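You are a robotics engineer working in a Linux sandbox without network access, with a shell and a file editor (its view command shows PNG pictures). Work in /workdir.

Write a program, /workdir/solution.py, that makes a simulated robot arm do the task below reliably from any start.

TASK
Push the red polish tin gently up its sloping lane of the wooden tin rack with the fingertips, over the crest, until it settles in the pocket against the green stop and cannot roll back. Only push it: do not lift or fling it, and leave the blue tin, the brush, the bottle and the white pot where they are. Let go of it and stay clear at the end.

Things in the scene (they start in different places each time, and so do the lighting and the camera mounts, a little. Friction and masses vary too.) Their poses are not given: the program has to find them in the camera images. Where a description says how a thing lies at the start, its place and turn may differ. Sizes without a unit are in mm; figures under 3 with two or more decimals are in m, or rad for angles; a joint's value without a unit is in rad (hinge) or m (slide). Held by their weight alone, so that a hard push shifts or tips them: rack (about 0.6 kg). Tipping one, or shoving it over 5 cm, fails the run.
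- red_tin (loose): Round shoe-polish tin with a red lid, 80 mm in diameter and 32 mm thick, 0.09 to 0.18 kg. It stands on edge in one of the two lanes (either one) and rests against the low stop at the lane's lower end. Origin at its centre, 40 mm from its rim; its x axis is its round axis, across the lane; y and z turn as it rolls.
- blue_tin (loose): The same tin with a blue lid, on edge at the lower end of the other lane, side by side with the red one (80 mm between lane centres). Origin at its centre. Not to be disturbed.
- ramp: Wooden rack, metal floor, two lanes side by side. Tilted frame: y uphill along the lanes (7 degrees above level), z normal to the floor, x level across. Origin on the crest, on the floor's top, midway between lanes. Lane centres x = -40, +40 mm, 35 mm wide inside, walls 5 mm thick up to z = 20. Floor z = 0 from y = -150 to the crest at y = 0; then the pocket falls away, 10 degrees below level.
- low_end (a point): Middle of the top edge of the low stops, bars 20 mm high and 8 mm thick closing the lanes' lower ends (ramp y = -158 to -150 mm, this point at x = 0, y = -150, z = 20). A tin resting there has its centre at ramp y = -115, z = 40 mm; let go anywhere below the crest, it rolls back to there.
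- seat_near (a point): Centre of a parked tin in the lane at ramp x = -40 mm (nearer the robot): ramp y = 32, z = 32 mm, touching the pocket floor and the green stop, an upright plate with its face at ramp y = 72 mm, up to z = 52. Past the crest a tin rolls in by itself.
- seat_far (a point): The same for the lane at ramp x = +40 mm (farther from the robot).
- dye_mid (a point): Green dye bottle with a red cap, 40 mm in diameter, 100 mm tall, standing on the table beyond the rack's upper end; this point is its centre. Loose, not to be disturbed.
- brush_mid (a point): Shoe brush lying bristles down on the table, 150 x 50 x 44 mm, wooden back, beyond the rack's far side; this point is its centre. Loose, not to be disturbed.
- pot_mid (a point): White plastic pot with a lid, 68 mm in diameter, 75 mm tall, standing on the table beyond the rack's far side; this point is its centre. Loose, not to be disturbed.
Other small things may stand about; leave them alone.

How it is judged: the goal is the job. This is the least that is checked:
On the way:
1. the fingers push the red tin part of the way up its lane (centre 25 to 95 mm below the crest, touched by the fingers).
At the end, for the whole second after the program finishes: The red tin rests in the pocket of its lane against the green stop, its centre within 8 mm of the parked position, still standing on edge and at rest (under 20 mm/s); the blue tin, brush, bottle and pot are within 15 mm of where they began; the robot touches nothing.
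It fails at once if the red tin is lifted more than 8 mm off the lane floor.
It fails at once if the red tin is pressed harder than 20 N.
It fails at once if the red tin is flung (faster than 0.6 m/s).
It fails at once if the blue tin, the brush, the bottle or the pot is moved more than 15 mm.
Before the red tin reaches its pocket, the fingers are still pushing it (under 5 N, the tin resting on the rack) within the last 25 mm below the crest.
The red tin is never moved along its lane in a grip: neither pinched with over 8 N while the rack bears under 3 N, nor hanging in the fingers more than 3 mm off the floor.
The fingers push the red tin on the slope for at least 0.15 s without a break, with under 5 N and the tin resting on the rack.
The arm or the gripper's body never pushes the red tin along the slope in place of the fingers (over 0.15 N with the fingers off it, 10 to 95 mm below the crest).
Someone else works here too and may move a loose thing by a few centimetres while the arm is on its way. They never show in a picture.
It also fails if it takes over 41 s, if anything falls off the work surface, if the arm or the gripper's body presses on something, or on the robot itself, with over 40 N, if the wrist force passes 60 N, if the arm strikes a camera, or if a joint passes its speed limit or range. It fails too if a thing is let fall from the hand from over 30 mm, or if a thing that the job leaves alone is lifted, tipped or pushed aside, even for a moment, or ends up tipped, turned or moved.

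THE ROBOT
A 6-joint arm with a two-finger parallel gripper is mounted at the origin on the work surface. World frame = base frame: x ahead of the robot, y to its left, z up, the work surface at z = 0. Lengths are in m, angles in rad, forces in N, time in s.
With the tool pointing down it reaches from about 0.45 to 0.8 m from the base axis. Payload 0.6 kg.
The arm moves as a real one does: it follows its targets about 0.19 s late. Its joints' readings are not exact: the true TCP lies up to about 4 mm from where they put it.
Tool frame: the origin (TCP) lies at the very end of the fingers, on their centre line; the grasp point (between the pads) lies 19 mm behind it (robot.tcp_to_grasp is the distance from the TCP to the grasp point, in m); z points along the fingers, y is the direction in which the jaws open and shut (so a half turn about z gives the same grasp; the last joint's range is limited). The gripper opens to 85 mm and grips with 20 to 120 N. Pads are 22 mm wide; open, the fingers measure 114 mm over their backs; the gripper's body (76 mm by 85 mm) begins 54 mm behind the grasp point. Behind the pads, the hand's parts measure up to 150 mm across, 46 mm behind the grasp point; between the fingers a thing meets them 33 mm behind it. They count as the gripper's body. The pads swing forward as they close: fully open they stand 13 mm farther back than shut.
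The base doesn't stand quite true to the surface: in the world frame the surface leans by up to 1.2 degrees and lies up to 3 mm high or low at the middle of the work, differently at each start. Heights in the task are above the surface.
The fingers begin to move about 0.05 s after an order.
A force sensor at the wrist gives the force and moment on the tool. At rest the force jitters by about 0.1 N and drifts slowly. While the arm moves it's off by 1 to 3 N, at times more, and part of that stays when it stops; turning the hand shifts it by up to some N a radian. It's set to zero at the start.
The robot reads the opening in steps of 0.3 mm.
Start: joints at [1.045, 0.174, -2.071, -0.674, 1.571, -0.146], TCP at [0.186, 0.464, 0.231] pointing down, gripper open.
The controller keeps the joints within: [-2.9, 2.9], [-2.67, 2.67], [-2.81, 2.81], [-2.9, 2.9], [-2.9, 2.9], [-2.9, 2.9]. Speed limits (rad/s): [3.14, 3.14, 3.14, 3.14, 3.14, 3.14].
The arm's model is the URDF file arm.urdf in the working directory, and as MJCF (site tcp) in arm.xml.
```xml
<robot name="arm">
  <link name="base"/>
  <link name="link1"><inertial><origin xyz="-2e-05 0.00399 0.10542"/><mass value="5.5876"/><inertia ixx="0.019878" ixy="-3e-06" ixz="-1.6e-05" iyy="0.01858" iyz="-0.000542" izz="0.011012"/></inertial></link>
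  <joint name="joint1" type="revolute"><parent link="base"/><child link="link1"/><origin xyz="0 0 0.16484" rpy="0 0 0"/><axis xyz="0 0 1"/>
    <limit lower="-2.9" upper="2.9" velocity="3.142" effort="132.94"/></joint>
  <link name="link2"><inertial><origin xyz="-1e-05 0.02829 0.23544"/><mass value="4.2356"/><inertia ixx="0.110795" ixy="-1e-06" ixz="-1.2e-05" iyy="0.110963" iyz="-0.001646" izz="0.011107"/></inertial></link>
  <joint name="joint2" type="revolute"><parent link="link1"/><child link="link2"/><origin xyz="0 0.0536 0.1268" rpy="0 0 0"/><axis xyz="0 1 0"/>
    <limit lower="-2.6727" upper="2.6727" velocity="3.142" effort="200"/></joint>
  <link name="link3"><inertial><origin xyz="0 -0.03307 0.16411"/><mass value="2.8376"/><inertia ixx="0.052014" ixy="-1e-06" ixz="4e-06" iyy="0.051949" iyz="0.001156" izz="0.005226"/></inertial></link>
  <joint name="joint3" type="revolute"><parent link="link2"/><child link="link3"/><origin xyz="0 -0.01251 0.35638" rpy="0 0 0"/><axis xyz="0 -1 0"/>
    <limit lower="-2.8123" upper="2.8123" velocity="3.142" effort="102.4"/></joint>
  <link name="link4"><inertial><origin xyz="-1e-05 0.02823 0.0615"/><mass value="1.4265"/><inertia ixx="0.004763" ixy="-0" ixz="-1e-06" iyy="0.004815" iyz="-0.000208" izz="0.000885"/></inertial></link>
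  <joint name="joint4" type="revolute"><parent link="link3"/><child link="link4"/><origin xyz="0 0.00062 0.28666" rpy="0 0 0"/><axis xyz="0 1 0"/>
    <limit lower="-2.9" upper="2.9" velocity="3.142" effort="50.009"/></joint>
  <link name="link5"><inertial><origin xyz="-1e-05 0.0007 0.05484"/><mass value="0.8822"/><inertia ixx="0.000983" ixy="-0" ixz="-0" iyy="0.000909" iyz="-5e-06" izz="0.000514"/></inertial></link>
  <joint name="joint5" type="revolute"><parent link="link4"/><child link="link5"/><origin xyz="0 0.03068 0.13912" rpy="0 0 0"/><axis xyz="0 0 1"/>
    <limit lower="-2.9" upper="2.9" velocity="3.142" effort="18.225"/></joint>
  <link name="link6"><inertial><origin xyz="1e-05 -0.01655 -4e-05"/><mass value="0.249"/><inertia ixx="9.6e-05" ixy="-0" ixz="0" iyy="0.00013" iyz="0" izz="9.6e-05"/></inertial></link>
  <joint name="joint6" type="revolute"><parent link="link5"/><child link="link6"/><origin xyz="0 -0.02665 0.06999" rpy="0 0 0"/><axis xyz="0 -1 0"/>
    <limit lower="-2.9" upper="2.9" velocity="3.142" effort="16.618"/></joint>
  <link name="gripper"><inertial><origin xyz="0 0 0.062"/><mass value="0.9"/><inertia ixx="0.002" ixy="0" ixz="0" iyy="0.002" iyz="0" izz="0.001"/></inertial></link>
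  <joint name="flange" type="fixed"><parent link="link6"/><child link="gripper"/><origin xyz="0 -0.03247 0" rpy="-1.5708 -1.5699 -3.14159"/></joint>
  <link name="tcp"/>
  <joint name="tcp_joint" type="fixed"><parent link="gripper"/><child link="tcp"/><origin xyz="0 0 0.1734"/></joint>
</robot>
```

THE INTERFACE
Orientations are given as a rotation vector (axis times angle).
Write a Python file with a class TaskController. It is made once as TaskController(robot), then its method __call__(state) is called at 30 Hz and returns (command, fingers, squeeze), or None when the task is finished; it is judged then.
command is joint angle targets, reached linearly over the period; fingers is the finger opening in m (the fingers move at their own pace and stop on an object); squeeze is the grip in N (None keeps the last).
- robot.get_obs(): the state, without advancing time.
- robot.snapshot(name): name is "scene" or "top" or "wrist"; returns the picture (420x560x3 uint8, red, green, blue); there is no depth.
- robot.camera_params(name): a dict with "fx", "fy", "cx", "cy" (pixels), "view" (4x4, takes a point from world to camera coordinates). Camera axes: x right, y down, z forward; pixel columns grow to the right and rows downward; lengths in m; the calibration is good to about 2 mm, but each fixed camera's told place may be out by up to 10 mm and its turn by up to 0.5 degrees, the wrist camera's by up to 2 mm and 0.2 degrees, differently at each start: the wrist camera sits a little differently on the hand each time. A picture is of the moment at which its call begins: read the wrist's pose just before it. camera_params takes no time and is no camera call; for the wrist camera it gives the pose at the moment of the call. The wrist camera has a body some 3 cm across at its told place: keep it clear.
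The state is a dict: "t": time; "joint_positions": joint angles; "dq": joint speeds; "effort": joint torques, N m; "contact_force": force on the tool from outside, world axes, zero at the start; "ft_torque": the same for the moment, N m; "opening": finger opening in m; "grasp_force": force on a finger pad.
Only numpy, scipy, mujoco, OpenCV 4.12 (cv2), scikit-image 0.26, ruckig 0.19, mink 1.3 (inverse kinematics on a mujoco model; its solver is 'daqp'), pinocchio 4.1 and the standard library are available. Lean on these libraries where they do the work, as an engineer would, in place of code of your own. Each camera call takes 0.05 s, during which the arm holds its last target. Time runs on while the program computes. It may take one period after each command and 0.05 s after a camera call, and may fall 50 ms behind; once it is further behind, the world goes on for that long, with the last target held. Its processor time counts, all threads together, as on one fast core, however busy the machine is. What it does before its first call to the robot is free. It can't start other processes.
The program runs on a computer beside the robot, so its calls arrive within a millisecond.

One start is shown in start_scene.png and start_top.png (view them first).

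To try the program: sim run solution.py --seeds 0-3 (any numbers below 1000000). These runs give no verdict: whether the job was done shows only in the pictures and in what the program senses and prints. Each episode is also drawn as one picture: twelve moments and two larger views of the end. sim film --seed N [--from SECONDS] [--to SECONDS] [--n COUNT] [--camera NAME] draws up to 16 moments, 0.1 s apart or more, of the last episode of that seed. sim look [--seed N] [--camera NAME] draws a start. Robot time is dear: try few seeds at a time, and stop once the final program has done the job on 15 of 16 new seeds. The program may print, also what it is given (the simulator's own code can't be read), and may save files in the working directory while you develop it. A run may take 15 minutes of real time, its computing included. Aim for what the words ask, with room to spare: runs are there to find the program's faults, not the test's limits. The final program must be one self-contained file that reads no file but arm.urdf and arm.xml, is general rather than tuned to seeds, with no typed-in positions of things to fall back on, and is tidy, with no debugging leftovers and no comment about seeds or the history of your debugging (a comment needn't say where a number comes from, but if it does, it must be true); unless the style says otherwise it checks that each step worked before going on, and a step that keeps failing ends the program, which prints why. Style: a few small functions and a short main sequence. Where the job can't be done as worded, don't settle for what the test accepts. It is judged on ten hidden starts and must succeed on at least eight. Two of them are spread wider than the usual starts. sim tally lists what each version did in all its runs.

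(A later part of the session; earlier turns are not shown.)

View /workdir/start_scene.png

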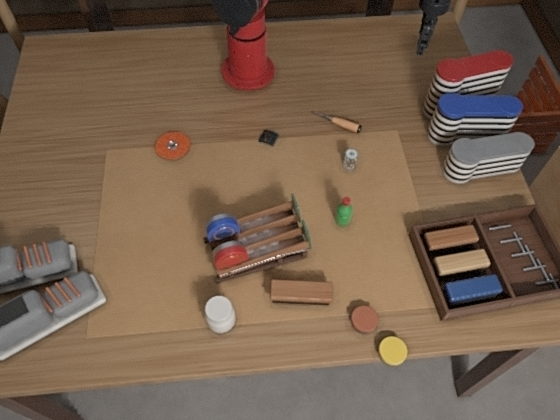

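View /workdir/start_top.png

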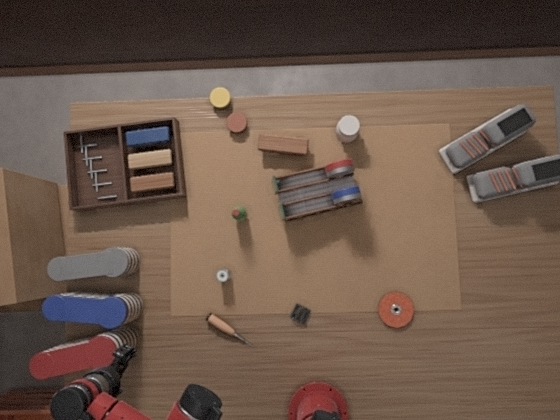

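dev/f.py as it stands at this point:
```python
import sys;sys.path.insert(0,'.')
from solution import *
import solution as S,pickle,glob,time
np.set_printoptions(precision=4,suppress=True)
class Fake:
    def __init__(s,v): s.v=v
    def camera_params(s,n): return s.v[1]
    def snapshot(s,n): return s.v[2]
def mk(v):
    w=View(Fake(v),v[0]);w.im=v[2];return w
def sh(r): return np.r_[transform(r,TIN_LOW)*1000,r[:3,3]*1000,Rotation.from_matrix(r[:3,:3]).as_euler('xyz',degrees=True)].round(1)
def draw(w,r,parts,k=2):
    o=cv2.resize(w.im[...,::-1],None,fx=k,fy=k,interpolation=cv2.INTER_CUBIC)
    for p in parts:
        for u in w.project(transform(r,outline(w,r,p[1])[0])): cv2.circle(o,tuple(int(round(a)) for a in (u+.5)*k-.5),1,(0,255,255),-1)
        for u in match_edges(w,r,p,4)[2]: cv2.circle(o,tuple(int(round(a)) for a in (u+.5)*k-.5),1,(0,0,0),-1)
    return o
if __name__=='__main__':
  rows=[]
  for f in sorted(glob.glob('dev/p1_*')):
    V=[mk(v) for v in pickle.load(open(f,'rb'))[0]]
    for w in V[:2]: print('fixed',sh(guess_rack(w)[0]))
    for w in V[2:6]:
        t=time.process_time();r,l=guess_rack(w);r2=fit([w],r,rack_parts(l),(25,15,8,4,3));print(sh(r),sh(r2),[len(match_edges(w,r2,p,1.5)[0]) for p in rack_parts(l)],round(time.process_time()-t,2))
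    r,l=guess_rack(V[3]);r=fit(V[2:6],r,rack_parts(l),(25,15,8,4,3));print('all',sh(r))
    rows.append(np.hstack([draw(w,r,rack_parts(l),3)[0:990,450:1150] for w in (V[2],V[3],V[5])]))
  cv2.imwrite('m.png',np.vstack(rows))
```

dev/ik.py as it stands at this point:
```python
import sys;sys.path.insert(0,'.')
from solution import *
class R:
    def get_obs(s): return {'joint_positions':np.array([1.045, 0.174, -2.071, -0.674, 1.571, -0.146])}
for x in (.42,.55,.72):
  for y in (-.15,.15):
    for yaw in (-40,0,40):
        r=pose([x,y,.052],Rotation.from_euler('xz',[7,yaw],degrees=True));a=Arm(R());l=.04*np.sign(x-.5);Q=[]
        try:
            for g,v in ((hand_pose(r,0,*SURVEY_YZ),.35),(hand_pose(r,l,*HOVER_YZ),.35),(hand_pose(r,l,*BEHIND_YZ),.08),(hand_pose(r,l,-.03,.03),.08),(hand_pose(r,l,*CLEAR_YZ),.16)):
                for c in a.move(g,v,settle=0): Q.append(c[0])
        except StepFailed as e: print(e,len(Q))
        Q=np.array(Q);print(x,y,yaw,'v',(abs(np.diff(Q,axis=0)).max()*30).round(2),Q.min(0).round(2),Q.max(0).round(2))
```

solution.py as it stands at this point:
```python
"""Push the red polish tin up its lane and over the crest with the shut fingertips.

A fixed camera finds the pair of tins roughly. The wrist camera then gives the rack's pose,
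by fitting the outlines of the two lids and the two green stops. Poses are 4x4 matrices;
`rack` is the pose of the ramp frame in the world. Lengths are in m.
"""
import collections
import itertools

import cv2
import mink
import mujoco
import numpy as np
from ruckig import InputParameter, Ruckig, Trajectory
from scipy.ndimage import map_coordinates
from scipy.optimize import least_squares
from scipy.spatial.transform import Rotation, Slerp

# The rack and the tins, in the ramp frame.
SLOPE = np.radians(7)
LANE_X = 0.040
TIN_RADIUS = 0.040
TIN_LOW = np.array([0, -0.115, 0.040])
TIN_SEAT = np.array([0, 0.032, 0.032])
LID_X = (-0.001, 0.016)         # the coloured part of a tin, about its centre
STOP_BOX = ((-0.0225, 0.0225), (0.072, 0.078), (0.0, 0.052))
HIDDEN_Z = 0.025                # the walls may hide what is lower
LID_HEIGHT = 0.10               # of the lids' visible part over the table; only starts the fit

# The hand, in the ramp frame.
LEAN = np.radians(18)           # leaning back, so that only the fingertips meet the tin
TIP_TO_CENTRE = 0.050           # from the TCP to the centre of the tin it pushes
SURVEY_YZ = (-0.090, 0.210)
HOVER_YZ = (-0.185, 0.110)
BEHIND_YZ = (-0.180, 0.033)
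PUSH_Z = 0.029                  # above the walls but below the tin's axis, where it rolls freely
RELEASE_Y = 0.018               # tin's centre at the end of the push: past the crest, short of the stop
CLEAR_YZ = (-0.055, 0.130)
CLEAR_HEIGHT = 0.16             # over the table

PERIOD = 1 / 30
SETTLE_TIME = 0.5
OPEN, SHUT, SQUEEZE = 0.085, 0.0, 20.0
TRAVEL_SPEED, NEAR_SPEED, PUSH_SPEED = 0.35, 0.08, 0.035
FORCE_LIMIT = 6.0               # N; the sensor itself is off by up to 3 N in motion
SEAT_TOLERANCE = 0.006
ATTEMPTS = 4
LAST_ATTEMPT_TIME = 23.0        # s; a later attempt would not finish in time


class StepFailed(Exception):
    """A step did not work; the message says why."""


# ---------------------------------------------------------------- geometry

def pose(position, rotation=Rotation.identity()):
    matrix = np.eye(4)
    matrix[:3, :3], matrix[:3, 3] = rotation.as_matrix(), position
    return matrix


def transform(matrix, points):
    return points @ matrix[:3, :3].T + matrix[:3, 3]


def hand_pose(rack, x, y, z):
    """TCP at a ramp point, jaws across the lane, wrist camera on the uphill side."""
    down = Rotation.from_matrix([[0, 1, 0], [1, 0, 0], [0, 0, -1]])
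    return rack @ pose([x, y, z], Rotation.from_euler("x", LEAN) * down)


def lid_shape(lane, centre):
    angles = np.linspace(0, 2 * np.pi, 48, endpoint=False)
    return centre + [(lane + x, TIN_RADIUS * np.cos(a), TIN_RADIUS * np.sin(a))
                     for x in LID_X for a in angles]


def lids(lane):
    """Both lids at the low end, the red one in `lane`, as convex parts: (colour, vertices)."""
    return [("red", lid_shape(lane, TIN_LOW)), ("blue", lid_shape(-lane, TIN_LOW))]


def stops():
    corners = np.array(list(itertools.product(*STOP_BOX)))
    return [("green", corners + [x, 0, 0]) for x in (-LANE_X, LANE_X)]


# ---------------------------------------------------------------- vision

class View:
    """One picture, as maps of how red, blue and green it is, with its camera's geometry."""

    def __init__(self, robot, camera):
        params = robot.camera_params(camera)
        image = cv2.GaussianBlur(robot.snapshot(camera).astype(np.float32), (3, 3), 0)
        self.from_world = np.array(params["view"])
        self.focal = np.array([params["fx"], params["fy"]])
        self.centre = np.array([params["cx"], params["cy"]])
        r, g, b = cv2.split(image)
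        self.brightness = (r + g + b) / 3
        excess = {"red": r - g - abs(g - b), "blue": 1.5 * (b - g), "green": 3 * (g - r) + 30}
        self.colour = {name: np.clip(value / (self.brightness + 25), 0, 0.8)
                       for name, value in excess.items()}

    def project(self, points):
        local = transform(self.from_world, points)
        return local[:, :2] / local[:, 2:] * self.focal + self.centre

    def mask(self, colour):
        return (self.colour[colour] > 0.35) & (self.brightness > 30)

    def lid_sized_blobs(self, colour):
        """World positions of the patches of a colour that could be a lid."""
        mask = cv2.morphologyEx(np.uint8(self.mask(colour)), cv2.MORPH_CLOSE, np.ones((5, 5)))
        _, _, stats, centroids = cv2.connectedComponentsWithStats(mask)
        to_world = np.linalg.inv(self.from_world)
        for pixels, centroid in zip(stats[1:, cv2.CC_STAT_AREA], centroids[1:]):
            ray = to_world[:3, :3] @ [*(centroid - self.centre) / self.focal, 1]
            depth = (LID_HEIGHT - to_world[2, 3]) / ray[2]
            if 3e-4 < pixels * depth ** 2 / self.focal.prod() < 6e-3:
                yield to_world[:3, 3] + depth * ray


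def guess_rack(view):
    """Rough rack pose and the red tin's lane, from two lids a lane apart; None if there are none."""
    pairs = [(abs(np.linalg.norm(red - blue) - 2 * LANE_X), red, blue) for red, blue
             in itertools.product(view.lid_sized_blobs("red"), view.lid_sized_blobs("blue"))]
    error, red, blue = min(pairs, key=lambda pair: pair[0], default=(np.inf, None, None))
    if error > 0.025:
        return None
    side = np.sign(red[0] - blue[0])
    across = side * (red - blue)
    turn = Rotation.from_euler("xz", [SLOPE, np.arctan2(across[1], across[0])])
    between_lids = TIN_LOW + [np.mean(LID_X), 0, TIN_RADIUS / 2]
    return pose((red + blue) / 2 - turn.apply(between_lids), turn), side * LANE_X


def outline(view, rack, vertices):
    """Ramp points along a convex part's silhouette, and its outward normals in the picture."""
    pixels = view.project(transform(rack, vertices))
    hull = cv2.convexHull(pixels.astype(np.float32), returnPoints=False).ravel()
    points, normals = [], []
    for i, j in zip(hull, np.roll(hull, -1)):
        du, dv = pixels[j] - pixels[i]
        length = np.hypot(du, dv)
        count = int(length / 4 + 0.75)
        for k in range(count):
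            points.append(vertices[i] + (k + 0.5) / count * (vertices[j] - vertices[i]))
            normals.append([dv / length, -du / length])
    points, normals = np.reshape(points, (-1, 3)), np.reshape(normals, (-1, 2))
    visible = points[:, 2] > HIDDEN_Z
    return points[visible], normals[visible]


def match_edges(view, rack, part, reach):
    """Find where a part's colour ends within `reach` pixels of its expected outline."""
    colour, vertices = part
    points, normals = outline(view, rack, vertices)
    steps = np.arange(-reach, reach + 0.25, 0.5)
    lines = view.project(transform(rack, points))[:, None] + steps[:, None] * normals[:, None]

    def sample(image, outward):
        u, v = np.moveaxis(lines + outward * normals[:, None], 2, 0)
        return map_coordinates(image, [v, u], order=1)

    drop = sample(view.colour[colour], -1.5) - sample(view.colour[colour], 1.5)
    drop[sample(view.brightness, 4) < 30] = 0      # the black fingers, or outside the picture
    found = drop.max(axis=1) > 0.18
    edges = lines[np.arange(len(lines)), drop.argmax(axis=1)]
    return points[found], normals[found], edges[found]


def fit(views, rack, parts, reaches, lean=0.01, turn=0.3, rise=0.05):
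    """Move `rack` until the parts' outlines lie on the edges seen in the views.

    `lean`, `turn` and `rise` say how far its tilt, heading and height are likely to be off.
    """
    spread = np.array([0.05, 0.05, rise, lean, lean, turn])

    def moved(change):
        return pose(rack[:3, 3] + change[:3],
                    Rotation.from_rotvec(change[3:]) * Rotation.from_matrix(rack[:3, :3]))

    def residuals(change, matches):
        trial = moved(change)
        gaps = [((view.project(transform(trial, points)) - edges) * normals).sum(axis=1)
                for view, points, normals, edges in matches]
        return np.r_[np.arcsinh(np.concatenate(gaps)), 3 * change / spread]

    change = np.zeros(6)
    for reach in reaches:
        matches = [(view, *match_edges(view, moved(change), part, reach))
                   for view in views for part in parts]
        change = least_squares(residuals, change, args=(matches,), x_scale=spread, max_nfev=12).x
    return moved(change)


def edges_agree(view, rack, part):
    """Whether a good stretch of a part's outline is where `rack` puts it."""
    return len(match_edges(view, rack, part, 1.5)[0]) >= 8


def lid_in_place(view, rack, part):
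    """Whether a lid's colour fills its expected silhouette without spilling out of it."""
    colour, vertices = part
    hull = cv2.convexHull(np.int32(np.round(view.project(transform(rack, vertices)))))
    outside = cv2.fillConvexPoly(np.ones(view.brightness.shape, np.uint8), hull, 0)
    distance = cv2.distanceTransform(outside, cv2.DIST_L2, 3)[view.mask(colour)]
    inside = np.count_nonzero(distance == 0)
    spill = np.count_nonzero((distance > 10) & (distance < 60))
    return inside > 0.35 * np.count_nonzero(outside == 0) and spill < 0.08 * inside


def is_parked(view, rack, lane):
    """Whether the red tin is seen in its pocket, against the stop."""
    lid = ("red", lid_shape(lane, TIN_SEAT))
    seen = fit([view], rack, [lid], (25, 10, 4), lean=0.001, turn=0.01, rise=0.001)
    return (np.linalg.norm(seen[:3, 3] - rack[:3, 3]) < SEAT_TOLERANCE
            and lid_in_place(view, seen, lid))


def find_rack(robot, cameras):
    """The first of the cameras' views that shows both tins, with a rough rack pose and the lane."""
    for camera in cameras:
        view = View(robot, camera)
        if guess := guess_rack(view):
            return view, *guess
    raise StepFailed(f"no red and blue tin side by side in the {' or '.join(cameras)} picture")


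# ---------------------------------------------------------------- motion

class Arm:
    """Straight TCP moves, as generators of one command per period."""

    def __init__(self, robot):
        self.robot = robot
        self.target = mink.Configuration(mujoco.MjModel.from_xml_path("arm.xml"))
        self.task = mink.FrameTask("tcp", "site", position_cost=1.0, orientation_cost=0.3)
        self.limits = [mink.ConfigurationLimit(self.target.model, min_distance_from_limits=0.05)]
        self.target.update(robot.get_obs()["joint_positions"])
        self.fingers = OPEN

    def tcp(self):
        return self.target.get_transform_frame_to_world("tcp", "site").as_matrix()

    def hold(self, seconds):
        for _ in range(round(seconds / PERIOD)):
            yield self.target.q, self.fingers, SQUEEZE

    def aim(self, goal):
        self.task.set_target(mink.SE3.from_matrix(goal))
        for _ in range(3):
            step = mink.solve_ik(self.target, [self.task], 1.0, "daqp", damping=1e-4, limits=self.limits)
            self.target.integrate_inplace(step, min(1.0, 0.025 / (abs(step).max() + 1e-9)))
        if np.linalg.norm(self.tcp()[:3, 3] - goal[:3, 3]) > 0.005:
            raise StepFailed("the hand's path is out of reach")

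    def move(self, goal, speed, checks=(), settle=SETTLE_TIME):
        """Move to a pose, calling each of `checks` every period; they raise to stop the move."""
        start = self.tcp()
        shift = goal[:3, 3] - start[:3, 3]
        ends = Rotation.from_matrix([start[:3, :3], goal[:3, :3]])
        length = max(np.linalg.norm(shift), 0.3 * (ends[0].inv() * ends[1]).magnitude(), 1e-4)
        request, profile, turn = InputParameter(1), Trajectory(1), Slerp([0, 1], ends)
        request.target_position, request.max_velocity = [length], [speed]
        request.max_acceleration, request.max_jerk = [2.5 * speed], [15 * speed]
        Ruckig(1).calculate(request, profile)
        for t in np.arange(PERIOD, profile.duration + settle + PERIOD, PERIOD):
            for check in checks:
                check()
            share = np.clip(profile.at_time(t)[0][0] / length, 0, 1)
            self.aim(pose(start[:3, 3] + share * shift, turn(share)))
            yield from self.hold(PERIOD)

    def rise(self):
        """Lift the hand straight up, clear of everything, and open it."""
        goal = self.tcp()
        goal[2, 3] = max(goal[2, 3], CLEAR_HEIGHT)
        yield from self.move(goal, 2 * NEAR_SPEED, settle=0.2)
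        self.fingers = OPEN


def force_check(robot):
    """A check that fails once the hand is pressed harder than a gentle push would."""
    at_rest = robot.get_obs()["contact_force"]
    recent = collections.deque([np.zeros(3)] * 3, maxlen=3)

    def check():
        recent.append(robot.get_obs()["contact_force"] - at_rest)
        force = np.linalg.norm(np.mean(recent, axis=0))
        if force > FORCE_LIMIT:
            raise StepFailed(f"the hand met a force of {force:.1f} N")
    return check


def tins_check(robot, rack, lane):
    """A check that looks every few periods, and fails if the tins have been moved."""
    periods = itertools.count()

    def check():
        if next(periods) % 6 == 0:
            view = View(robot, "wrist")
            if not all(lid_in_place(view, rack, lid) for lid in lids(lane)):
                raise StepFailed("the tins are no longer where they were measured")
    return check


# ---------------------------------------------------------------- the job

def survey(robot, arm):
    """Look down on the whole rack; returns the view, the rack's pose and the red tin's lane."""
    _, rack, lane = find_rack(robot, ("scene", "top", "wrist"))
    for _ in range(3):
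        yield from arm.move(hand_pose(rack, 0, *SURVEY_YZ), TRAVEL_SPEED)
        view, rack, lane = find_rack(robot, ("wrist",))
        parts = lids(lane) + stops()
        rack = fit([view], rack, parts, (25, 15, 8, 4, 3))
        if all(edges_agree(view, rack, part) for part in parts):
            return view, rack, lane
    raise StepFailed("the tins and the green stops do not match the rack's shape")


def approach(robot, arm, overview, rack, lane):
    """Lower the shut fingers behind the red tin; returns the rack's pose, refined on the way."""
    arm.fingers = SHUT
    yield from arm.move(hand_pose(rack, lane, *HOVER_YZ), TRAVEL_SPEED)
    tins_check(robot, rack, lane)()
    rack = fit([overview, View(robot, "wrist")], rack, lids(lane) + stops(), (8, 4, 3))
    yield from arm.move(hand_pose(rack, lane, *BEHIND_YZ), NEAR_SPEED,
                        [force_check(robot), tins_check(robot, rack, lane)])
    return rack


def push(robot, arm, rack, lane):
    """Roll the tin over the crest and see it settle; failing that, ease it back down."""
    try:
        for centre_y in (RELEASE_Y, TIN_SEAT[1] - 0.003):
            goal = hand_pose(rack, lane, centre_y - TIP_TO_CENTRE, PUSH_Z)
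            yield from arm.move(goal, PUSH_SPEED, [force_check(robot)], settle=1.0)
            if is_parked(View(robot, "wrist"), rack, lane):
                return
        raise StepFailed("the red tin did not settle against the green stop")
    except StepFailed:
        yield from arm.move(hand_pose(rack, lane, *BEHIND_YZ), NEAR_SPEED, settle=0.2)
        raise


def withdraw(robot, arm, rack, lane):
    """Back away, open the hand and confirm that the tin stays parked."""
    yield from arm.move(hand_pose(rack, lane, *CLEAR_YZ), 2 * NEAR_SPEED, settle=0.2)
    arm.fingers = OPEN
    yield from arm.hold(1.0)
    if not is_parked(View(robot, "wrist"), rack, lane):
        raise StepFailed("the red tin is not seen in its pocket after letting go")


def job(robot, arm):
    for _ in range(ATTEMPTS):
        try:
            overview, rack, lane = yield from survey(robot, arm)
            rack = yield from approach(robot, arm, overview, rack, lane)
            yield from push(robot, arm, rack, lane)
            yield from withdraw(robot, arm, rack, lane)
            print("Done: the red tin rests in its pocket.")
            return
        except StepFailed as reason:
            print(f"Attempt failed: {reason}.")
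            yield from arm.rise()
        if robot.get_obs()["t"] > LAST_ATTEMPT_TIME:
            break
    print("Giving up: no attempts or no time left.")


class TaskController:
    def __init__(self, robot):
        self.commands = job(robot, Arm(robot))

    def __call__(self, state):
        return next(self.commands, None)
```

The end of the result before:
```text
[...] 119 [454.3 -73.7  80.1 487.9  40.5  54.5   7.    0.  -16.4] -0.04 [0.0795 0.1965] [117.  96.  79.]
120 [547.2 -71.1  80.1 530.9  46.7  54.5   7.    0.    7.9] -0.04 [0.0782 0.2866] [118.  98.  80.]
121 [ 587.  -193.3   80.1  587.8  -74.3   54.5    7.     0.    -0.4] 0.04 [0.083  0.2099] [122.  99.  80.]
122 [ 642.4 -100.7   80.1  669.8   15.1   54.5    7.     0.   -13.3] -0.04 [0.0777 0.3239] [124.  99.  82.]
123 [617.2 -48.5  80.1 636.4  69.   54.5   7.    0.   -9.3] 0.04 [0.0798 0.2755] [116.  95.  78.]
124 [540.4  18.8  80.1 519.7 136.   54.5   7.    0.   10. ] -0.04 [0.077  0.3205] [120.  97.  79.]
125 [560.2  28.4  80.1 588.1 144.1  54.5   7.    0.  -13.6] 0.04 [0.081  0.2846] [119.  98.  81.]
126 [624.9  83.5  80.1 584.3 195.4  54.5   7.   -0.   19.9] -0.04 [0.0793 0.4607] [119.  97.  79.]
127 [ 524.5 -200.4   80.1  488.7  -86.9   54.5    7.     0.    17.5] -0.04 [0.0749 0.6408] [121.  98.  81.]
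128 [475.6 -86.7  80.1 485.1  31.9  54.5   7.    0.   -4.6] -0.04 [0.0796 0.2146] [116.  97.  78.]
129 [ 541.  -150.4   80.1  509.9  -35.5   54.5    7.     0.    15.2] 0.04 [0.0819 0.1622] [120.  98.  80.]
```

```bash
cd /workdir; python - <<'E'
s=open('solution.py').read()
a=s.index('def hand_pose');b=s.index('def lid_shape')
s=s[:a]+'''def hand_pose(rack, x, y, z):
    """TCP at a ramp point, jaws across the lane, wrist camera on the uphill side.

    Leaning away from the base costs the arm much reach, so the hand is swung towards the
    tangent when the lane points inwards.
    """
    low_end, uphill = transform(rack, TIN_LOW)[:2], rack[:2, 1]
    inwards = np.arcsin(-uphill @ low_end / np.linalg.norm(low_end))
    swing = np.clip(inwards - np.radians(5), 0, MAX_SWING)
    down = Rotation.from_matrix([[0, 1, 0], [1, 0, 0], [0, 0, -1]])
    return rack @ pose([x, y, z], Rotation.from_euler("xz", [LEAN, -swing]) * down)


'''+s[b:]
s=s.replace("LEAN = np.radians(18) ","LEAN = np.radians(16) ").replace("TIP_TO_CENTRE = 0.050","MAX_SWING = np.radians(35)\nTIP_TO_CENTRE = 0.051").replace("SURVEY_YZ = (-0.090, 0.210)","SURVEY_YZ = (-0.085, 0.205)").replace("BEHIND_YZ = (-0.180,","BEHIND_YZ = (-0.185,")
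open('solution.py','w').write(s)
E
sed -i 's/(.42,.55,.72)/(.43,.6,.68,.72)/; s/(-.15,.15)/(-.14,.2)/; s/(-40,0,40)/(-30,0,20,30)/' dev/ik.py; python dev/ik.py
```

```text
0.43 -0.14 -30 v 1.45 [-1.14 -0.61 -2.68 -1.42  1.57 -2.22] [ 1.04  0.52 -2.07 -0.41  1.96 -0.15]
0.43 -0.14 0 v 1.29 [-0.99 -0.45 -2.61 -1.14  1.57 -2.14] [ 1.04  0.62 -1.91 -0.31  1.92 -0.15]
0.43 -0.14 20 v 1.26 [-0.87 -0.36 -2.55 -0.93  1.57 -2.21] [ 1.04  0.71 -1.68 -0.2   1.87 -0.15]
0.43 -0.14 30 v 1.3 [-0.81 -0.32 -2.52 -0.81  1.57 -2.32] [ 1.04  0.76 -1.53 -0.11  1.84 -0.15]
the hand's path is out of reach 65
0.43 0.2 -30 v 1.24 [-0.22 -0.23 -2.76 -1.15  1.57 -1.25] [ 1.04  0.17 -2.07 -0.67  1.95 -0.15]
0.43 0.2 0 v 1.4 [-0.4  -0.13 -2.63 -1.69  1.57 -2.01] [ 1.04  0.65 -2.07 -0.58  1.97 -0.15]
0.43 0.2 20 v 1.52 [-0.32 -0.06 -2.46 -1.28  1.57 -2.21] [ 1.04  0.55 -2.02 -0.38  1.95 -0.15]
0.43 0.2 30 v 1.49 [-0.28 -0.03 -2.41 -1.2   1.57 -2.17] [ 1.04  0.59 -1.94 -0.35  1.94 -0.15]
0.6 -0.14 -30 v 1.09 [-0.81 -0.22 -2.54 -0.98  1.57 -1.88] [ 1.04  0.82 -1.67 -0.48  1.97 -0.15]
0.6 -0.14 0 v 1.2 [-0.7  -0.16 -2.47 -0.82  1.57 -1.98] [ 1.04  1.01 -1.08 -0.18  1.95 -0.15]
0.6 -0.14 20 v 1.34 [-0.61 -0.12 -2.42 -0.8   1.57 -1.94] [ 1.04  1.16 -0.7  -0.02  1.93 -0.15]
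0.6 -0.14 30 v 1.49 [-0.56 -0.1  -2.39 -0.79  1.57 -2.07] [ 1.04  1.27 -0.31  0.25  1.9  -0.15]
0.6 0.2 -30 v 0.89 [-0.29  0.05 -2.37 -1.57  1.57 -1.32] [ 1.04  0.88 -1.93 -0.67  1.96 -0.15]
0.6 0.2 0 v 1.1 [-0.25  0.07 -2.27 -0.97  1.57 -1.84] [ 1.04  0.85 -1.64 -0.49  1.97 -0.15]
0.6 0.2 20 v 1.21 [-0.18  0.09 -2.22 -0.81  1.57 -2.01] [ 1.04  0.97 -1.21 -0.24  1.96 -0.15]
0.6 0.2 30 v 1.2 [-0.14  0.11 -2.2  -0.8   1.57 -1.98] [ 1.04  1.04 -1.02 -0.17  1.95 -0.15]
0.68 -0.14 -30 v 1.08 [-0.73 -0.12 -2.47 -0.88  1.57 -1.79] [ 1.04  0.96 -1.38 -0.43  1.97 -0.15]
0.68 -0.14 0 v 1.45 [-0.63 -0.08 -2.4  -0.82  1.57 -1.96] [ 1.04  1.24 -0.54  0.04  1.95 -0.15]
the hand's path is out of reach 108
0.68 -0.14 20 v 2.25 [-0.54 -0.05 -2.36 -0.8   1.57 -1.89] [ 1.04  1.22 -0.24  0.29  1.92 -0.15]
the hand's path is out of reach 104
0.68 -0.14 30 v 2.14 [-0.5  -0.03 -2.33 -0.78  1.57 -2.01] [ 1.04  1.27  0.    0.54  1.89 -0.15]
0.68 0.2 -30 v 0.82 [-0.25  0.1  -2.28 -1.36  1.57 -1.27] [ 1.04  0.98 -1.6  -0.67  1.96 -0.15]
0.68 0.2 0 v 1.06 [-0.22  0.11 -2.21 -0.85  1.57 -1.81] [ 1.04  1.   -1.27 -0.37  1.97 -0.15]
0.68 0.2 20 v 1.38 [-0.16  0.13 -2.18 -0.8   1.57 -1.97] [ 1.04  1.2  -0.67 -0.04  1.96 -0.15]
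0.68 0.2 30 v 1.52 [-0.13  0.13 -2.16 -0.78  1.57 -1.95] [ 1.04  1.34 -0.2   0.22  1.95 -0.15]
0.72 -0.14 -30 v 1.16 [-0.69 -0.08 -2.44 -0.89  1.57 -1.75] [ 1.04  1.05 -1.19 -0.38  1.97 -0.15]
the hand's path is out of reach 118
0.72 -0.14 0 v 2.25 [-0.6  -0.05 -2.37 -0.82  1.57 -1.94] [ 1.04  1.42  0.01  0.32  1.94 -0.15]
the hand's path is out of reach 104
0.72 -0.14 20 v 2.25 [-0.51 -0.02 -2.33 -0.8   1.57 -1.87] [ 1.04  1.29  0.02  0.49  1.92 -0.15]
the hand's path is out of reach 81
0.72 -0.14 30 v 2.25 [-0.43 -0.   -2.31 -0.78  1.57 -1.91] [ 1.04  0.92 -0.68  0.15  1.88 -0.15]
0.72 0.2 -30 v 0.79 [-0.23  0.11 -2.24 -1.25  1.57 -1.26] [ 1.04  1.04 -1.42 -0.67  1.95 -0.15]
0.72 0.2 0 v 1.2 [-0.21  0.12 -2.19 -0.84  1.57 -1.8 ] [ 1.04  1.09 -1.04 -0.28  1.97 -0.15]
0.72 0.2 20 v 2.25 [-0.16  0.14 -2.16 -0.79  1.57 -1.96] [ 1.04  1.43  0.    0.31  1.96 -0.15]
the hand's path is out of reach 90
0.72 0.2 30 v 2.25 [-0.09  0.14 -2.14 -0.78  1.57 -1.9 ] [ 1.04  1.24 -0.16  0.33  1.94 -0.15]
```

```bash
cd /workdir; cat solution.py dev/tail.py > dev/logged.py; sim run dev/logged.py --seeds 0; sim run dev/logged.py --seeds 115
```

```text
seed 0: ran (17.18 s)
  peaks (forces smoothed over 0.04 s; joint_speed as a share of its limit): {'wrist_N': 1.01, 'joint_speed': 0.31}
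  printed:
    Done: the red tin rests in its pocket.
    /workdir/dev/r_52952.pkl
seed 0 drawn, picture: /workdir/pics/film_4_0.png
1 run
seed 115: ran (17.28 s)
  peaks (forces smoothed over 0.04 s; joint_speed as a share of its limit): {'wrist_N': 1.0, 'joint_speed': 0.35}
  printed:
    Done: the red tin rests in its pocket.
    /workdir/dev/r_25024.pkl
seed 115 drawn, picture: /workdir/pics/film_5_115.png
1 run
```

View /workdir/pics/film_5_115.png

```bash
cd /workdir; cat > dev/a.py <<'E'
import sys;sys.path.insert(0,'dev')
from f import *
m=mujoco.MjModel.from_xml_path('arm.xml');d=mujoco.MjData(m)
def fk(q):
    d.qpos[:]=q;mujoco.mj_kinematics(m,d);return d.site_xpos[0].copy()
rows=[]
for n in sys.argv[2:]:
    V,L,F=pickle.load(open(f'dev/r_{n}.pkl','rb'));print('==',n,len(V))
    for i,a,b,l in F: print(i,round(V[i-1][3]['t'],1),sh(b))
    r=F[-1][1];l=np.sign(F[-1][3])*.04;ri=np.linalg.inv(r)
    if sys.argv[1]=='v':
      for st,c in L[130::6]: print('%.2f'%st['t'],(transform(ri,fk(st['joint_positions']))*1000).round(1),(ri[:3,:3]@st['contact_force']).round(1))
    print('edges',[len(match_edges(mk(V[F[0][0]-1]),F[0][2],p,1.5)[0]) for p in lids(l)+stops()],'max dt',np.diff([s['t'] for s,c in L]).max())
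    P=lids(l)+stops();P2=[('red',lid_shape(l,TIN_SEAT))]+P[1:]
    rows.append(np.hstack([draw(mk(V[i]),rr,p,1)[:,60:500] for i,p,rr in ((F[0][0]-1,P,F[0][2]),(-3,P,r),(-2,P2,r),(-1,P2,r))]))
cv2.imwrite('m.png',np.vstack(rows))
E
python dev/a.py v 52952 25024
```

View /workdir/m.png

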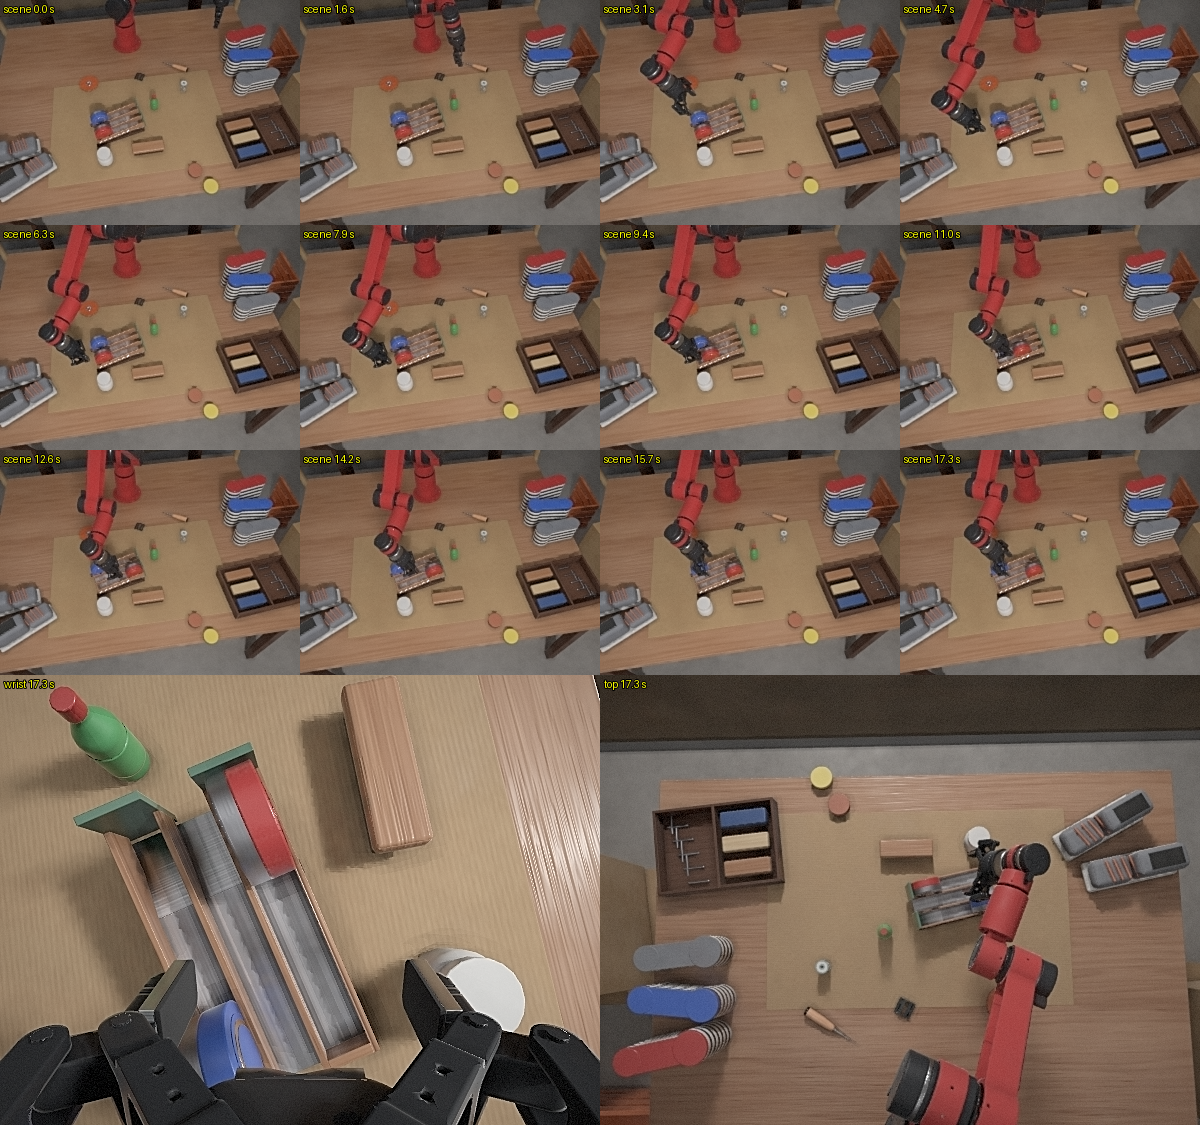

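```text
== 52952 17
2 3.1 [ 577.5 -140.4   79.9  617.6  -28.5   53.8    6.8   -0.1  -19.7]
4 4.8 [ 577.7 -140.5   80.2  618.3  -28.9   53.6    6.5   -0.3  -19.9]
16 13.3 [ 579.9 -137.4   81.6  620.1  -25.6   54.9    6.5   -0.3  -19.7]
17 15.8 [ 580.2 -135.4   80.5  620.7  -23.7   53.9    6.5   -0.3  -19.9]
4.43 [  40.2 -184.3  110.1] [-0.4  0.   0.8]
4.63 [  40.4 -184.8  109.6] [-0.3  0.1  0.9]
4.98 [  40.4 -185.2  109.3] [-0.3  0.1  0.8]
5.23 [  40.9 -185.4  108.5] [-0.2 -0.2  1.1]
5.48 [  40.2 -185.9  100.6] [-0.4 -0.4  0.9]
5.73 [  39.7 -185.3   86.2] [0.3 0.  1.3]
5.98 [  39.7 -185.1   70.5] [-0.2  0.5  1. ]
6.23 [  39.6 -185.    54.6] [-0.8 -0.5  0.6]
6.48 [  39.6 -185.    40.9] [-0.8 -0.2  0.6]
6.73 [  39.9 -185.    34.3] [-0.2  0.1  0.8]
6.98 [  40.1 -185.    33.3] [-0.4  0.2  1. ]
7.23 [  40.1 -185.    33.1] [-0.4  0.3  0.9]
7.48 [  40. -185.   33.] [-0.3  0.2  0.9]
7.68 [  40.  -184.8   33. ] [-0.4  0.1  0.9]
7.88 [  39.9 -182.8   32.7] [-0.1  0.2  1.3]
8.08 [  39.7 -177.5   32.1] [-0.1  0.4  1.1]
8.28 [  39.9 -170.7   32.2] [-0.   0.   0.9]
8.48 [  40.  -163.8   32.3] [-0.1 -0.2  1.3]
8.68 [  40.1 -157.    32.4] [-0.1 -0.9  1. ]
8.88 [  40.1 -149.9   32.1] [-0.3 -0.5  1. ]
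9.08 [  40.  -142.8   31.9] [-0.6 -1.2  1.6]
9.28 [  40.  -135.8   31.7] [ 0.  -0.6  1.5]
9.48 [  40.  -128.8   31.5] [-0.1 -0.7  1.5]
9.68 [  40.  -121.8   31.4] [ 0.2 -0.8  1.5]
9.88 [  40.1 -114.8   31.3] [-0.3 -0.9  1.3]
10.08 [  40.2 -107.8   31.4] [-0.2 -0.1  1.2]
10.28 [  40.3 -100.8   31.5] [-0.2 -1.   1.3]
10.48 [ 40.1 -93.8  30.8] [ 0.1 -0.3  1.3]
10.68 [ 40.  -86.8  30.5] [ 0.3 -0.5  1.9]
10.88 [ 39.9 -79.8  30.2] [-0.2 -0.6  1.6]
11.08 [ 39.7 -72.8  29.8] [-0.1 -1.   0.8]
11.28 [ 39.6 -65.8  29.5] [-0.6 -0.8  1.2]
11.48 [ 39.9 -58.8  29.6] [-0.2 -0.6  0.6]
11.68 [ 40.  -51.9  29.4] [ 0.1 -0.9  1.8]
11.88 [ 40.  -44.8  29.3] [-0.1 -0.9  0.9]
12.08 [ 39.8 -38.1  29. ] [0.  0.2 0.8]
12.28 [ 39.9 -34.2  29. ] [-0.4  0.2  0.8]
12.48 [ 40.  -33.2  29. ] [-0.3  0.2  1.1]
12.68 [ 40. -33.  29.] [-0.2  0.1  1. ]
12.88 [ 40. -33.  29.] [-0.2  0.2  1.1]
13.08 [ 40. -33.  29.] [-0.1  0.1  1.1]
13.28 [ 40. -33.  29.] [-0.2  0.   1. ]
13.53 [ 40. -33.  29.] [-0.2  0.1  1. ]
13.73 [ 39.3 -33.   30.3] [-0.4  0.4  0.4]
13.93 [ 39.6 -36.3  45.3] [-0.7 -0.6  0.6]
14.13 [ 40.1 -42.3  72.4] [-0.5  0.2  0.7]
14.33 [ 40.4 -48.7 102.2] [-0.2  0.2  1.7]
14.53 [ 40.4 -53.2 122.8] [-0.   0.3  1.6]
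14.73 [ 39.8 -54.7 128.5] [-0.2 -0.   0.9]
14.93 [ 39.7 -54.9 129.3] [-0.1  0.   0.8]
15.13 [ 39.9 -55.  129.7] [-0.4  0.1  1. ]
15.33 [ 40.  -55.  129.9] [-0.2  0.   0.9]
15.53 [ 40. -55. 130.] [-0.2 -0.1  0.9]
15.73 [ 40. -55. 130.] [-0.1  0.   0.9]
edges [40, 44, 19, 17] max dt 0.18339999999999979
== 25024 17
2 3.3 [ 601.3 -172.4   78.6  576.5  -56.2   52.4    6.7   -0.1   12.1]
4 4.9 [ 601.6 -172.    78.9  576.6  -55.9   52.     6.4   -0.2   12.2]
16 13.4 [ 602.1 -170.8   79.7  576.9  -54.7   52.8    6.4   -0.2   12.3]
17 15.9 [ 601.5 -169.6   79.   576.5  -53.5   52.1    6.4   -0.2   12.2]
4.43 [  38.1 -183.6  109.7] [-0.1 -0.7 -0. ]
4.63 [  39.8 -185.5  110.3] [-0.  -0.8  0. ]
4.83 [  39.7 -185.7  109.7] [ 0.2 -0.6 -0.2]
5.18 [  39.7 -185.9  109.3] [ 0.1 -0.6 -0.4]
5.43 [  40.1 -186.5  107.2] [ 0.1 -0.8  0.3]
5.68 [  39.7 -186.4   96.6] [-0.2 -1.   0.3]
5.93 [  39.9 -185.8   81.2] [-1.  -1.   0.9]
6.18 [  40.1 -185.6   65.4] [ 0.5 -0.5  0.1]
6.43 [  40.1 -185.4   49.7] [-0.3 -0.1 -0. ]
6.68 [  40.  -185.1   37.9] [-0.3 -0.3 -0. ]
6.93 [  40.  -185.    33.7] [-0.  -0.7 -0.1]
7.18 [  40.1 -185.1   33.2] [-0.1 -0.7  0. ]
7.43 [  40.  -185.    33.1] [-0.1 -0.5 -0. ]
7.68 [  40. -185.   33.] [-0.2 -0.5 -0. ]
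7.88 [  39.8 -184.1   32.2] [-0.1 -0.5  0. ]
8.08 [  39.8 -180.5   32.2] [ 0.  -1.1  0.1]
8.28 [  40.  -174.1   32.6] [-0.3 -1.1 -0.1]
8.48 [  40.  -167.3   32.6] [-0.1 -1.3  0.4]
8.68 [  40.1 -160.4   32.5] [-0.5 -1.3 -0.1]
8.88 [  40.1 -153.4   32.3] [ 0.4 -1.  -0.4]
9.08 [  40.1 -146.3   32.1] [ 0.1 -1.2 -0.1]
9.28 [  40.1 -139.3   31.9] [-0.5 -1.  -0.1]
9.48 [  40.1 -132.3   31.7] [-0.2 -1.  -0. ]
9.68 [  40.1 -125.3   31.5] [-0.4 -0.6  0.3]
9.88 [  40.1 -118.3   31.3] [-0.2 -1.4 -0.3]
10.08 [  40.1 -111.3   31.1] [-0.2 -0.7  0. ]
10.28 [  40.1 -104.3   31. ] [ 0.  -1.1 -0.5]
10.48 [ 40.1 -97.3  30.8] [-0.1 -1.1  0.2]
10.68 [ 40.1 -90.3  30.6] [ 0.5 -0.9 -0.3]
10.88 [ 40.1 -83.4  30.4] [-0.1 -1.4 -0.6]
11.08 [ 40.1 -76.4  30.2] [-0.  -0.9  0.1]
11.28 [ 40.1 -69.4  30. ] [-0.3 -1.4  0. ]
11.48 [ 40.1 -62.4  29.8] [-0.4 -0.7  0.2]
11.68 [ 40.1 -55.4  29.7] [ 0.1 -0.7  0.2]
11.88 [ 40.1 -48.3  29.5] [ 0.2 -1.1 -0.1]
12.08 [ 40.  -41.3  29.2] [ 0.3 -1.  -0.2]
12.28 [ 40.  -35.9  29.1] [ 0.4 -0.7  0.2]
12.48 [ 40.  -33.6  29. ] [-0.1 -0.5  0.4]
12.68 [ 40.  -33.2  29. ] [-0.  -0.8  0.1]
12.88 [ 40.  -33.1  29. ] [-0.  -0.7  0. ]
13.08 [ 40. -33.  29.] [ 0.1 -0.7  0.1]
13.28 [ 40. -33.  29.] [ 0.1 -0.8  0.1]
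13.53 [ 40. -33.  29.] [ 0.1 -0.7  0. ]
13.73 [ 40.  -33.   29.4] [ 0.1 -0.6 -0.3]
13.93 [ 39.5 -33.6  36. ] [-0.3 -0.3 -0.6]
14.13 [ 40.1 -38.8  57.8] [ 0.5 -0.9  0.1]
14.33 [ 40.4 -45.5  87.5] [-0.7 -0.5  0.5]
14.53 [ 40.6 -51.3 114.2] [0.5 0.2 0.1]
14.73 [ 40.2 -54.2 127.1] [-0.  -0.8 -0.1]
14.93 [ 39.8 -54.6 128.9] [-0.  -0.5 -0.3]
15.13 [ 39.9 -54.8 129.6] [-0.1 -0.6 -0.2]
15.33 [ 40.  -54.9 129.8] [-0.  -0.6 -0.1]
15.53 [ 40. -55. 130.] [ 0.1 -0.5 -0.2]
15.73 [ 40. -55. 130.] [ 0.1 -0.4 -0.3]
15.93 [ 40. -55. 130.] [ 0.1 -0.4 -0. ]
edges [41, 48, 22, 23] max dt 0.18339999999999979
```

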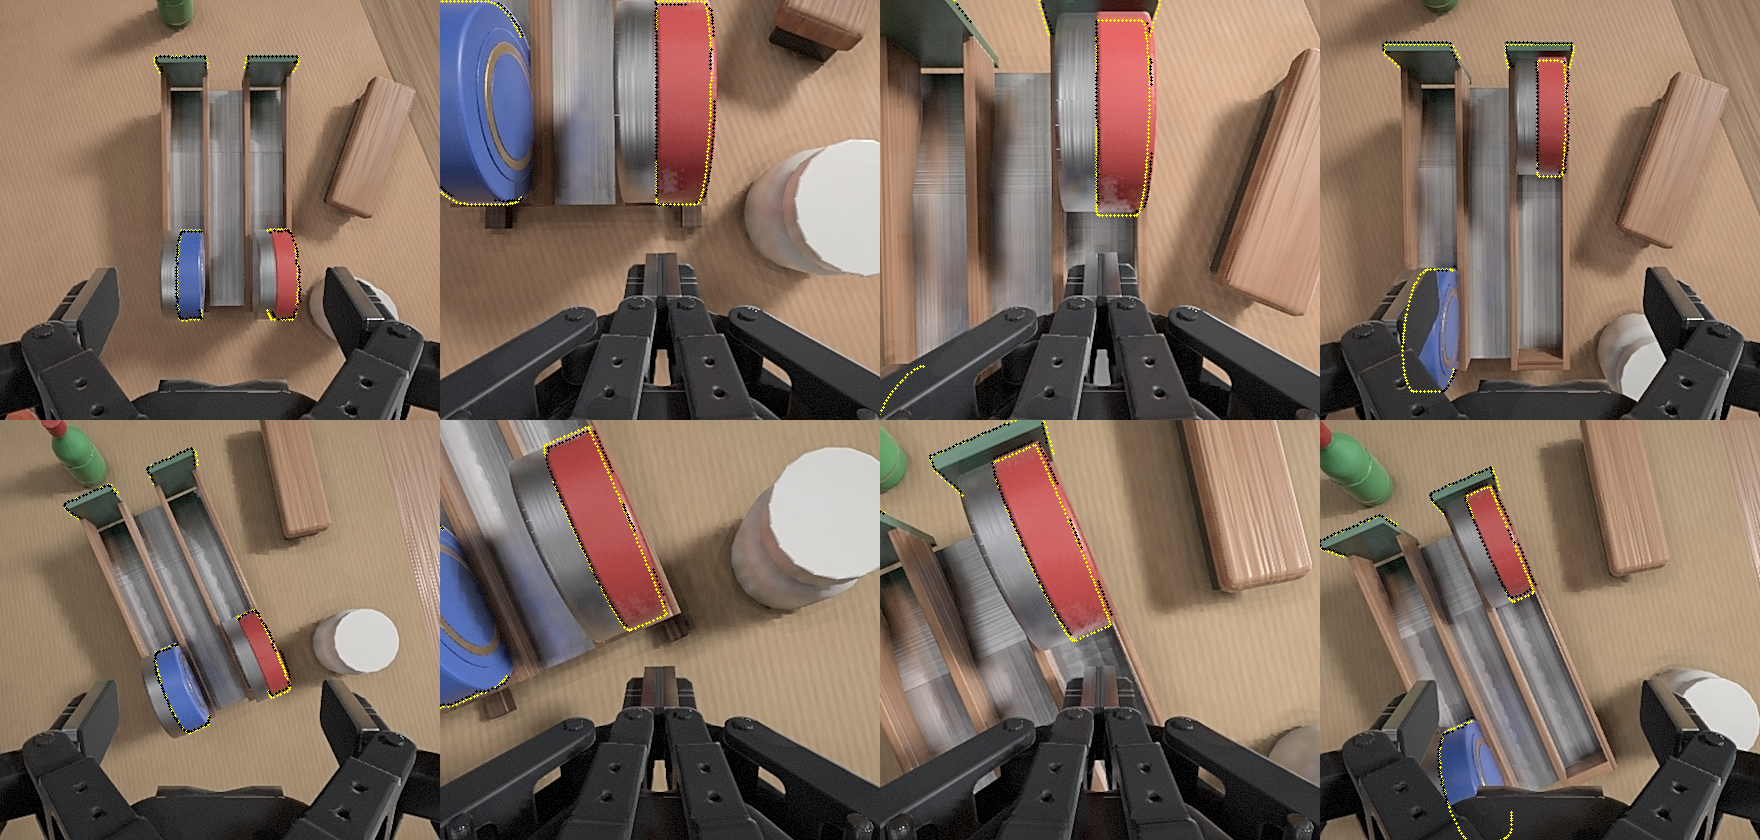

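```bash
cd /workdir; cat > dev/cal.py <<'E'
import sys;sys.path.insert(0,'dev')
from f import *
D=[]
for f in sorted(glob.glob('dev/p1_*')):
    V=[mk(v) for v in pickle.load(open(f,'rb'))[0]];r,l=guess_rack(V[3]);r=fit(V[3:4],r,lids(l)+stops(),(25,15,8,4,3));D.append((r,l,V[2:6],V[3],V[4]))
for n in (52952,25024):
    V,L,F=pickle.load(open(f'dev/r_{n}.pkl','rb'));D.append((F[-1][1],np.sign(F[-1][3])*.04,[mk(V[i]) for i in (1,3,-3,-1)],mk(V[1]),mk(V[3])))
def ev():
    c=[];o=[]
    for r,l,W,a,b in D:
        P=lids(l)+stops();r=fit(W,r,P,(6,4,3))
        g=[]
        for w in W:
            for p in P:
                pt,n,e=match_edges(w,r,p,3);g+=list(((w.project(transform(r,pt))-e)*n).sum(1))
        c.append(np.mean(np.abs(g)));o.append([sh(r)[2],sh(fit([a],r,P,(4,3)))[2],sh(fit([a,b],r,P,(4,3)))[2],sh(r)[6]])
    return np.mean(c).round(3),np.array(o).tolist()
for yb in (.078,.080,.082):
  for hw in (.0215,.0225):
    S.STOP_BOX=((-hw,hw),(.072,yb),(0,.052));print(yb,hw,*ev())
S.STOP_BOX=((-.0225,.0225),(.072,.08),(0,.052))
for lx in ((-.002,.016),(0,.016),(-.001,.015),(-.001,.017),(-.002,.015)):
    S.LID_X=lx;print(lx,*ev())
E
python dev/cal.py; sim film --seed 115 --from 8 --to 13 --n 12 --camera wrist
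```

```text
0.078 0.0215 0.997 [[82.1, 84.8, 83.7, 6.3], [75.1, 77.3, 75.8, 7.1], [80.5, 80.1, 80.5, 6.6], [79.0, 79.7, 79.0, 6.1]]
0.078 0.0225 1.052 [[82.1, 84.7, 83.7, 6.2], [75.1, 77.3, 75.8, 7.0], [80.5, 79.9, 80.6, 6.6], [78.9, 79.6, 79.1, 6.1]]
0.08 0.0215 1.118 [[81.9, 83.7, 83.1, 5.9], [74.3, 76.2, 75.0, 6.5], [80.3, 79.4, 80.3, 5.6], [78.4, 79.1, 79.0, 5.2]]
0.08 0.0225 1.154 [[81.9, 84.0, 83.1, 5.8], [74.3, 75.8, 74.6, 6.5], [80.4, 79.2, 80.3, 5.6], [78.3, 79.1, 78.9, 5.2]]
0.082 0.0215 1.18 [[81.7, 82.9, 82.4, 5.8], [73.7, 74.7, 73.7, 5.9], [80.4, 79.1, 80.5, 4.6], [77.9, 78.7, 78.8, 4.3]]
0.082 0.0225 1.202 [[81.6, 82.5, 82.6, 5.6], [73.7, 75.0, 73.8, 5.8], [80.4, 79.7, 80.4, 4.6], [77.9, 78.6, 78.8, 4.3]]
(-0.002, 0.016) 1.028 [[81.1, 82.0, 81.9, 5.9], [74.0, 74.7, 74.3, 6.5], [79.8, 78.4, 79.6, 5.7], [77.7, 77.7, 78.0, 5.4]]
(0, 0.016) 1.305 [[84.8, 85.1, 85.3, 5.7], [74.3, 76.5, 74.8, 6.5], [81.7, 80.9, 81.3, 5.5], [78.4, 79.9, 79.5, 5.2]]
(-0.001, 0.015) 1.253 [[82.0, 85.3, 84.5, 5.8], [74.5, 76.8, 75.2, 6.4], [80.7, 80.6, 81.4, 5.5], [78.2, 79.9, 79.4, 5.3]]
(-0.001, 0.017) 1.026 [[81.1, 81.9, 81.8, 5.9], [74.0, 74.5, 74.2, 6.5], [79.8, 78.3, 79.6, 5.8], [77.8, 77.8, 78.1, 5.4]]
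(-0.002, 0.015) 1.141 [[81.9, 83.9, 83.2, 5.8], [74.4, 76.1, 75.1, 6.4], [80.4, 79.0, 80.3, 5.6], [78.3, 79.3, 78.9, 5.2]]
picture: /workdir/pics/part_0_115.png
```

```bash
cd /workdir; sed -i '/^for yb/,$d' dev/cal.py; cat >> dev/cal.py <<'E'
for yb in (.077,.078):
 for lx in ((-.002,.016),(-.002,.017),(-.003,.016),(-.003,.017)):
    S.STOP_BOX=((-.0225,.0225),(.072,yb),(0,.052));S.LID_X=lx;print(yb,lx,*ev())
E
python dev/cal.py
```

View /workdir/pics/part_0_115.png

```text
0.077 (-0.002, 0.016) 0.957 [[81.7, 83.5, 82.5, 6.6], [74.8, 75.9, 75.5, 7.5], [80.1, 79.5, 79.8, 7.2], [78.4, 78.1, 78.3, 6.9]]
0.077 (-0.002, 0.017) 0.884 [[80.3, 81.6, 80.7, 6.8], [74.1, 74.8, 74.3, 7.6], [79.1, 78.2, 78.4, 7.4], [77.9, 77.0, 77.5, 7.0]]
0.077 (-0.003, 0.016) 0.877 [[80.2, 81.7, 80.7, 6.8], [74.0, 74.8, 74.4, 7.6], [79.1, 78.2, 78.4, 7.5], [78.0, 77.1, 77.4, 7.0]]
0.077 (-0.003, 0.017) 0.924 [[79.0, 79.3, 78.9, 7.0], [73.2, 73.5, 73.2, 7.7], [78.1, 77.2, 77.1, 7.6], [76.7, 75.8, 76.6, 7.3]]
0.078 (-0.002, 0.016) 0.949 [[81.3, 82.9, 82.2, 6.5], [74.6, 75.5, 75.0, 7.2], [79.9, 79.0, 79.7, 6.7], [78.2, 77.9, 78.2, 6.4]]
0.078 (-0.002, 0.017) 0.865 [[80.1, 81.0, 80.4, 6.6], [73.8, 74.2, 73.9, 7.3], [79.0, 77.8, 78.3, 7.0], [77.7, 76.8, 77.4, 6.5]]
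0.078 (-0.003, 0.016) 0.863 [[80.1, 81.1, 80.4, 6.6], [73.9, 74.3, 73.9, 7.4], [79.0, 77.8, 78.3, 7.0], [77.7, 76.6, 77.4, 6.5]]
0.078 (-0.003, 0.017) 0.894 [[78.8, 79.1, 78.5, 6.8], [73.0, 73.0, 72.8, 7.5], [78.0, 76.8, 77.0, 7.1], [76.4, 75.7, 76.6, 6.7]]
```

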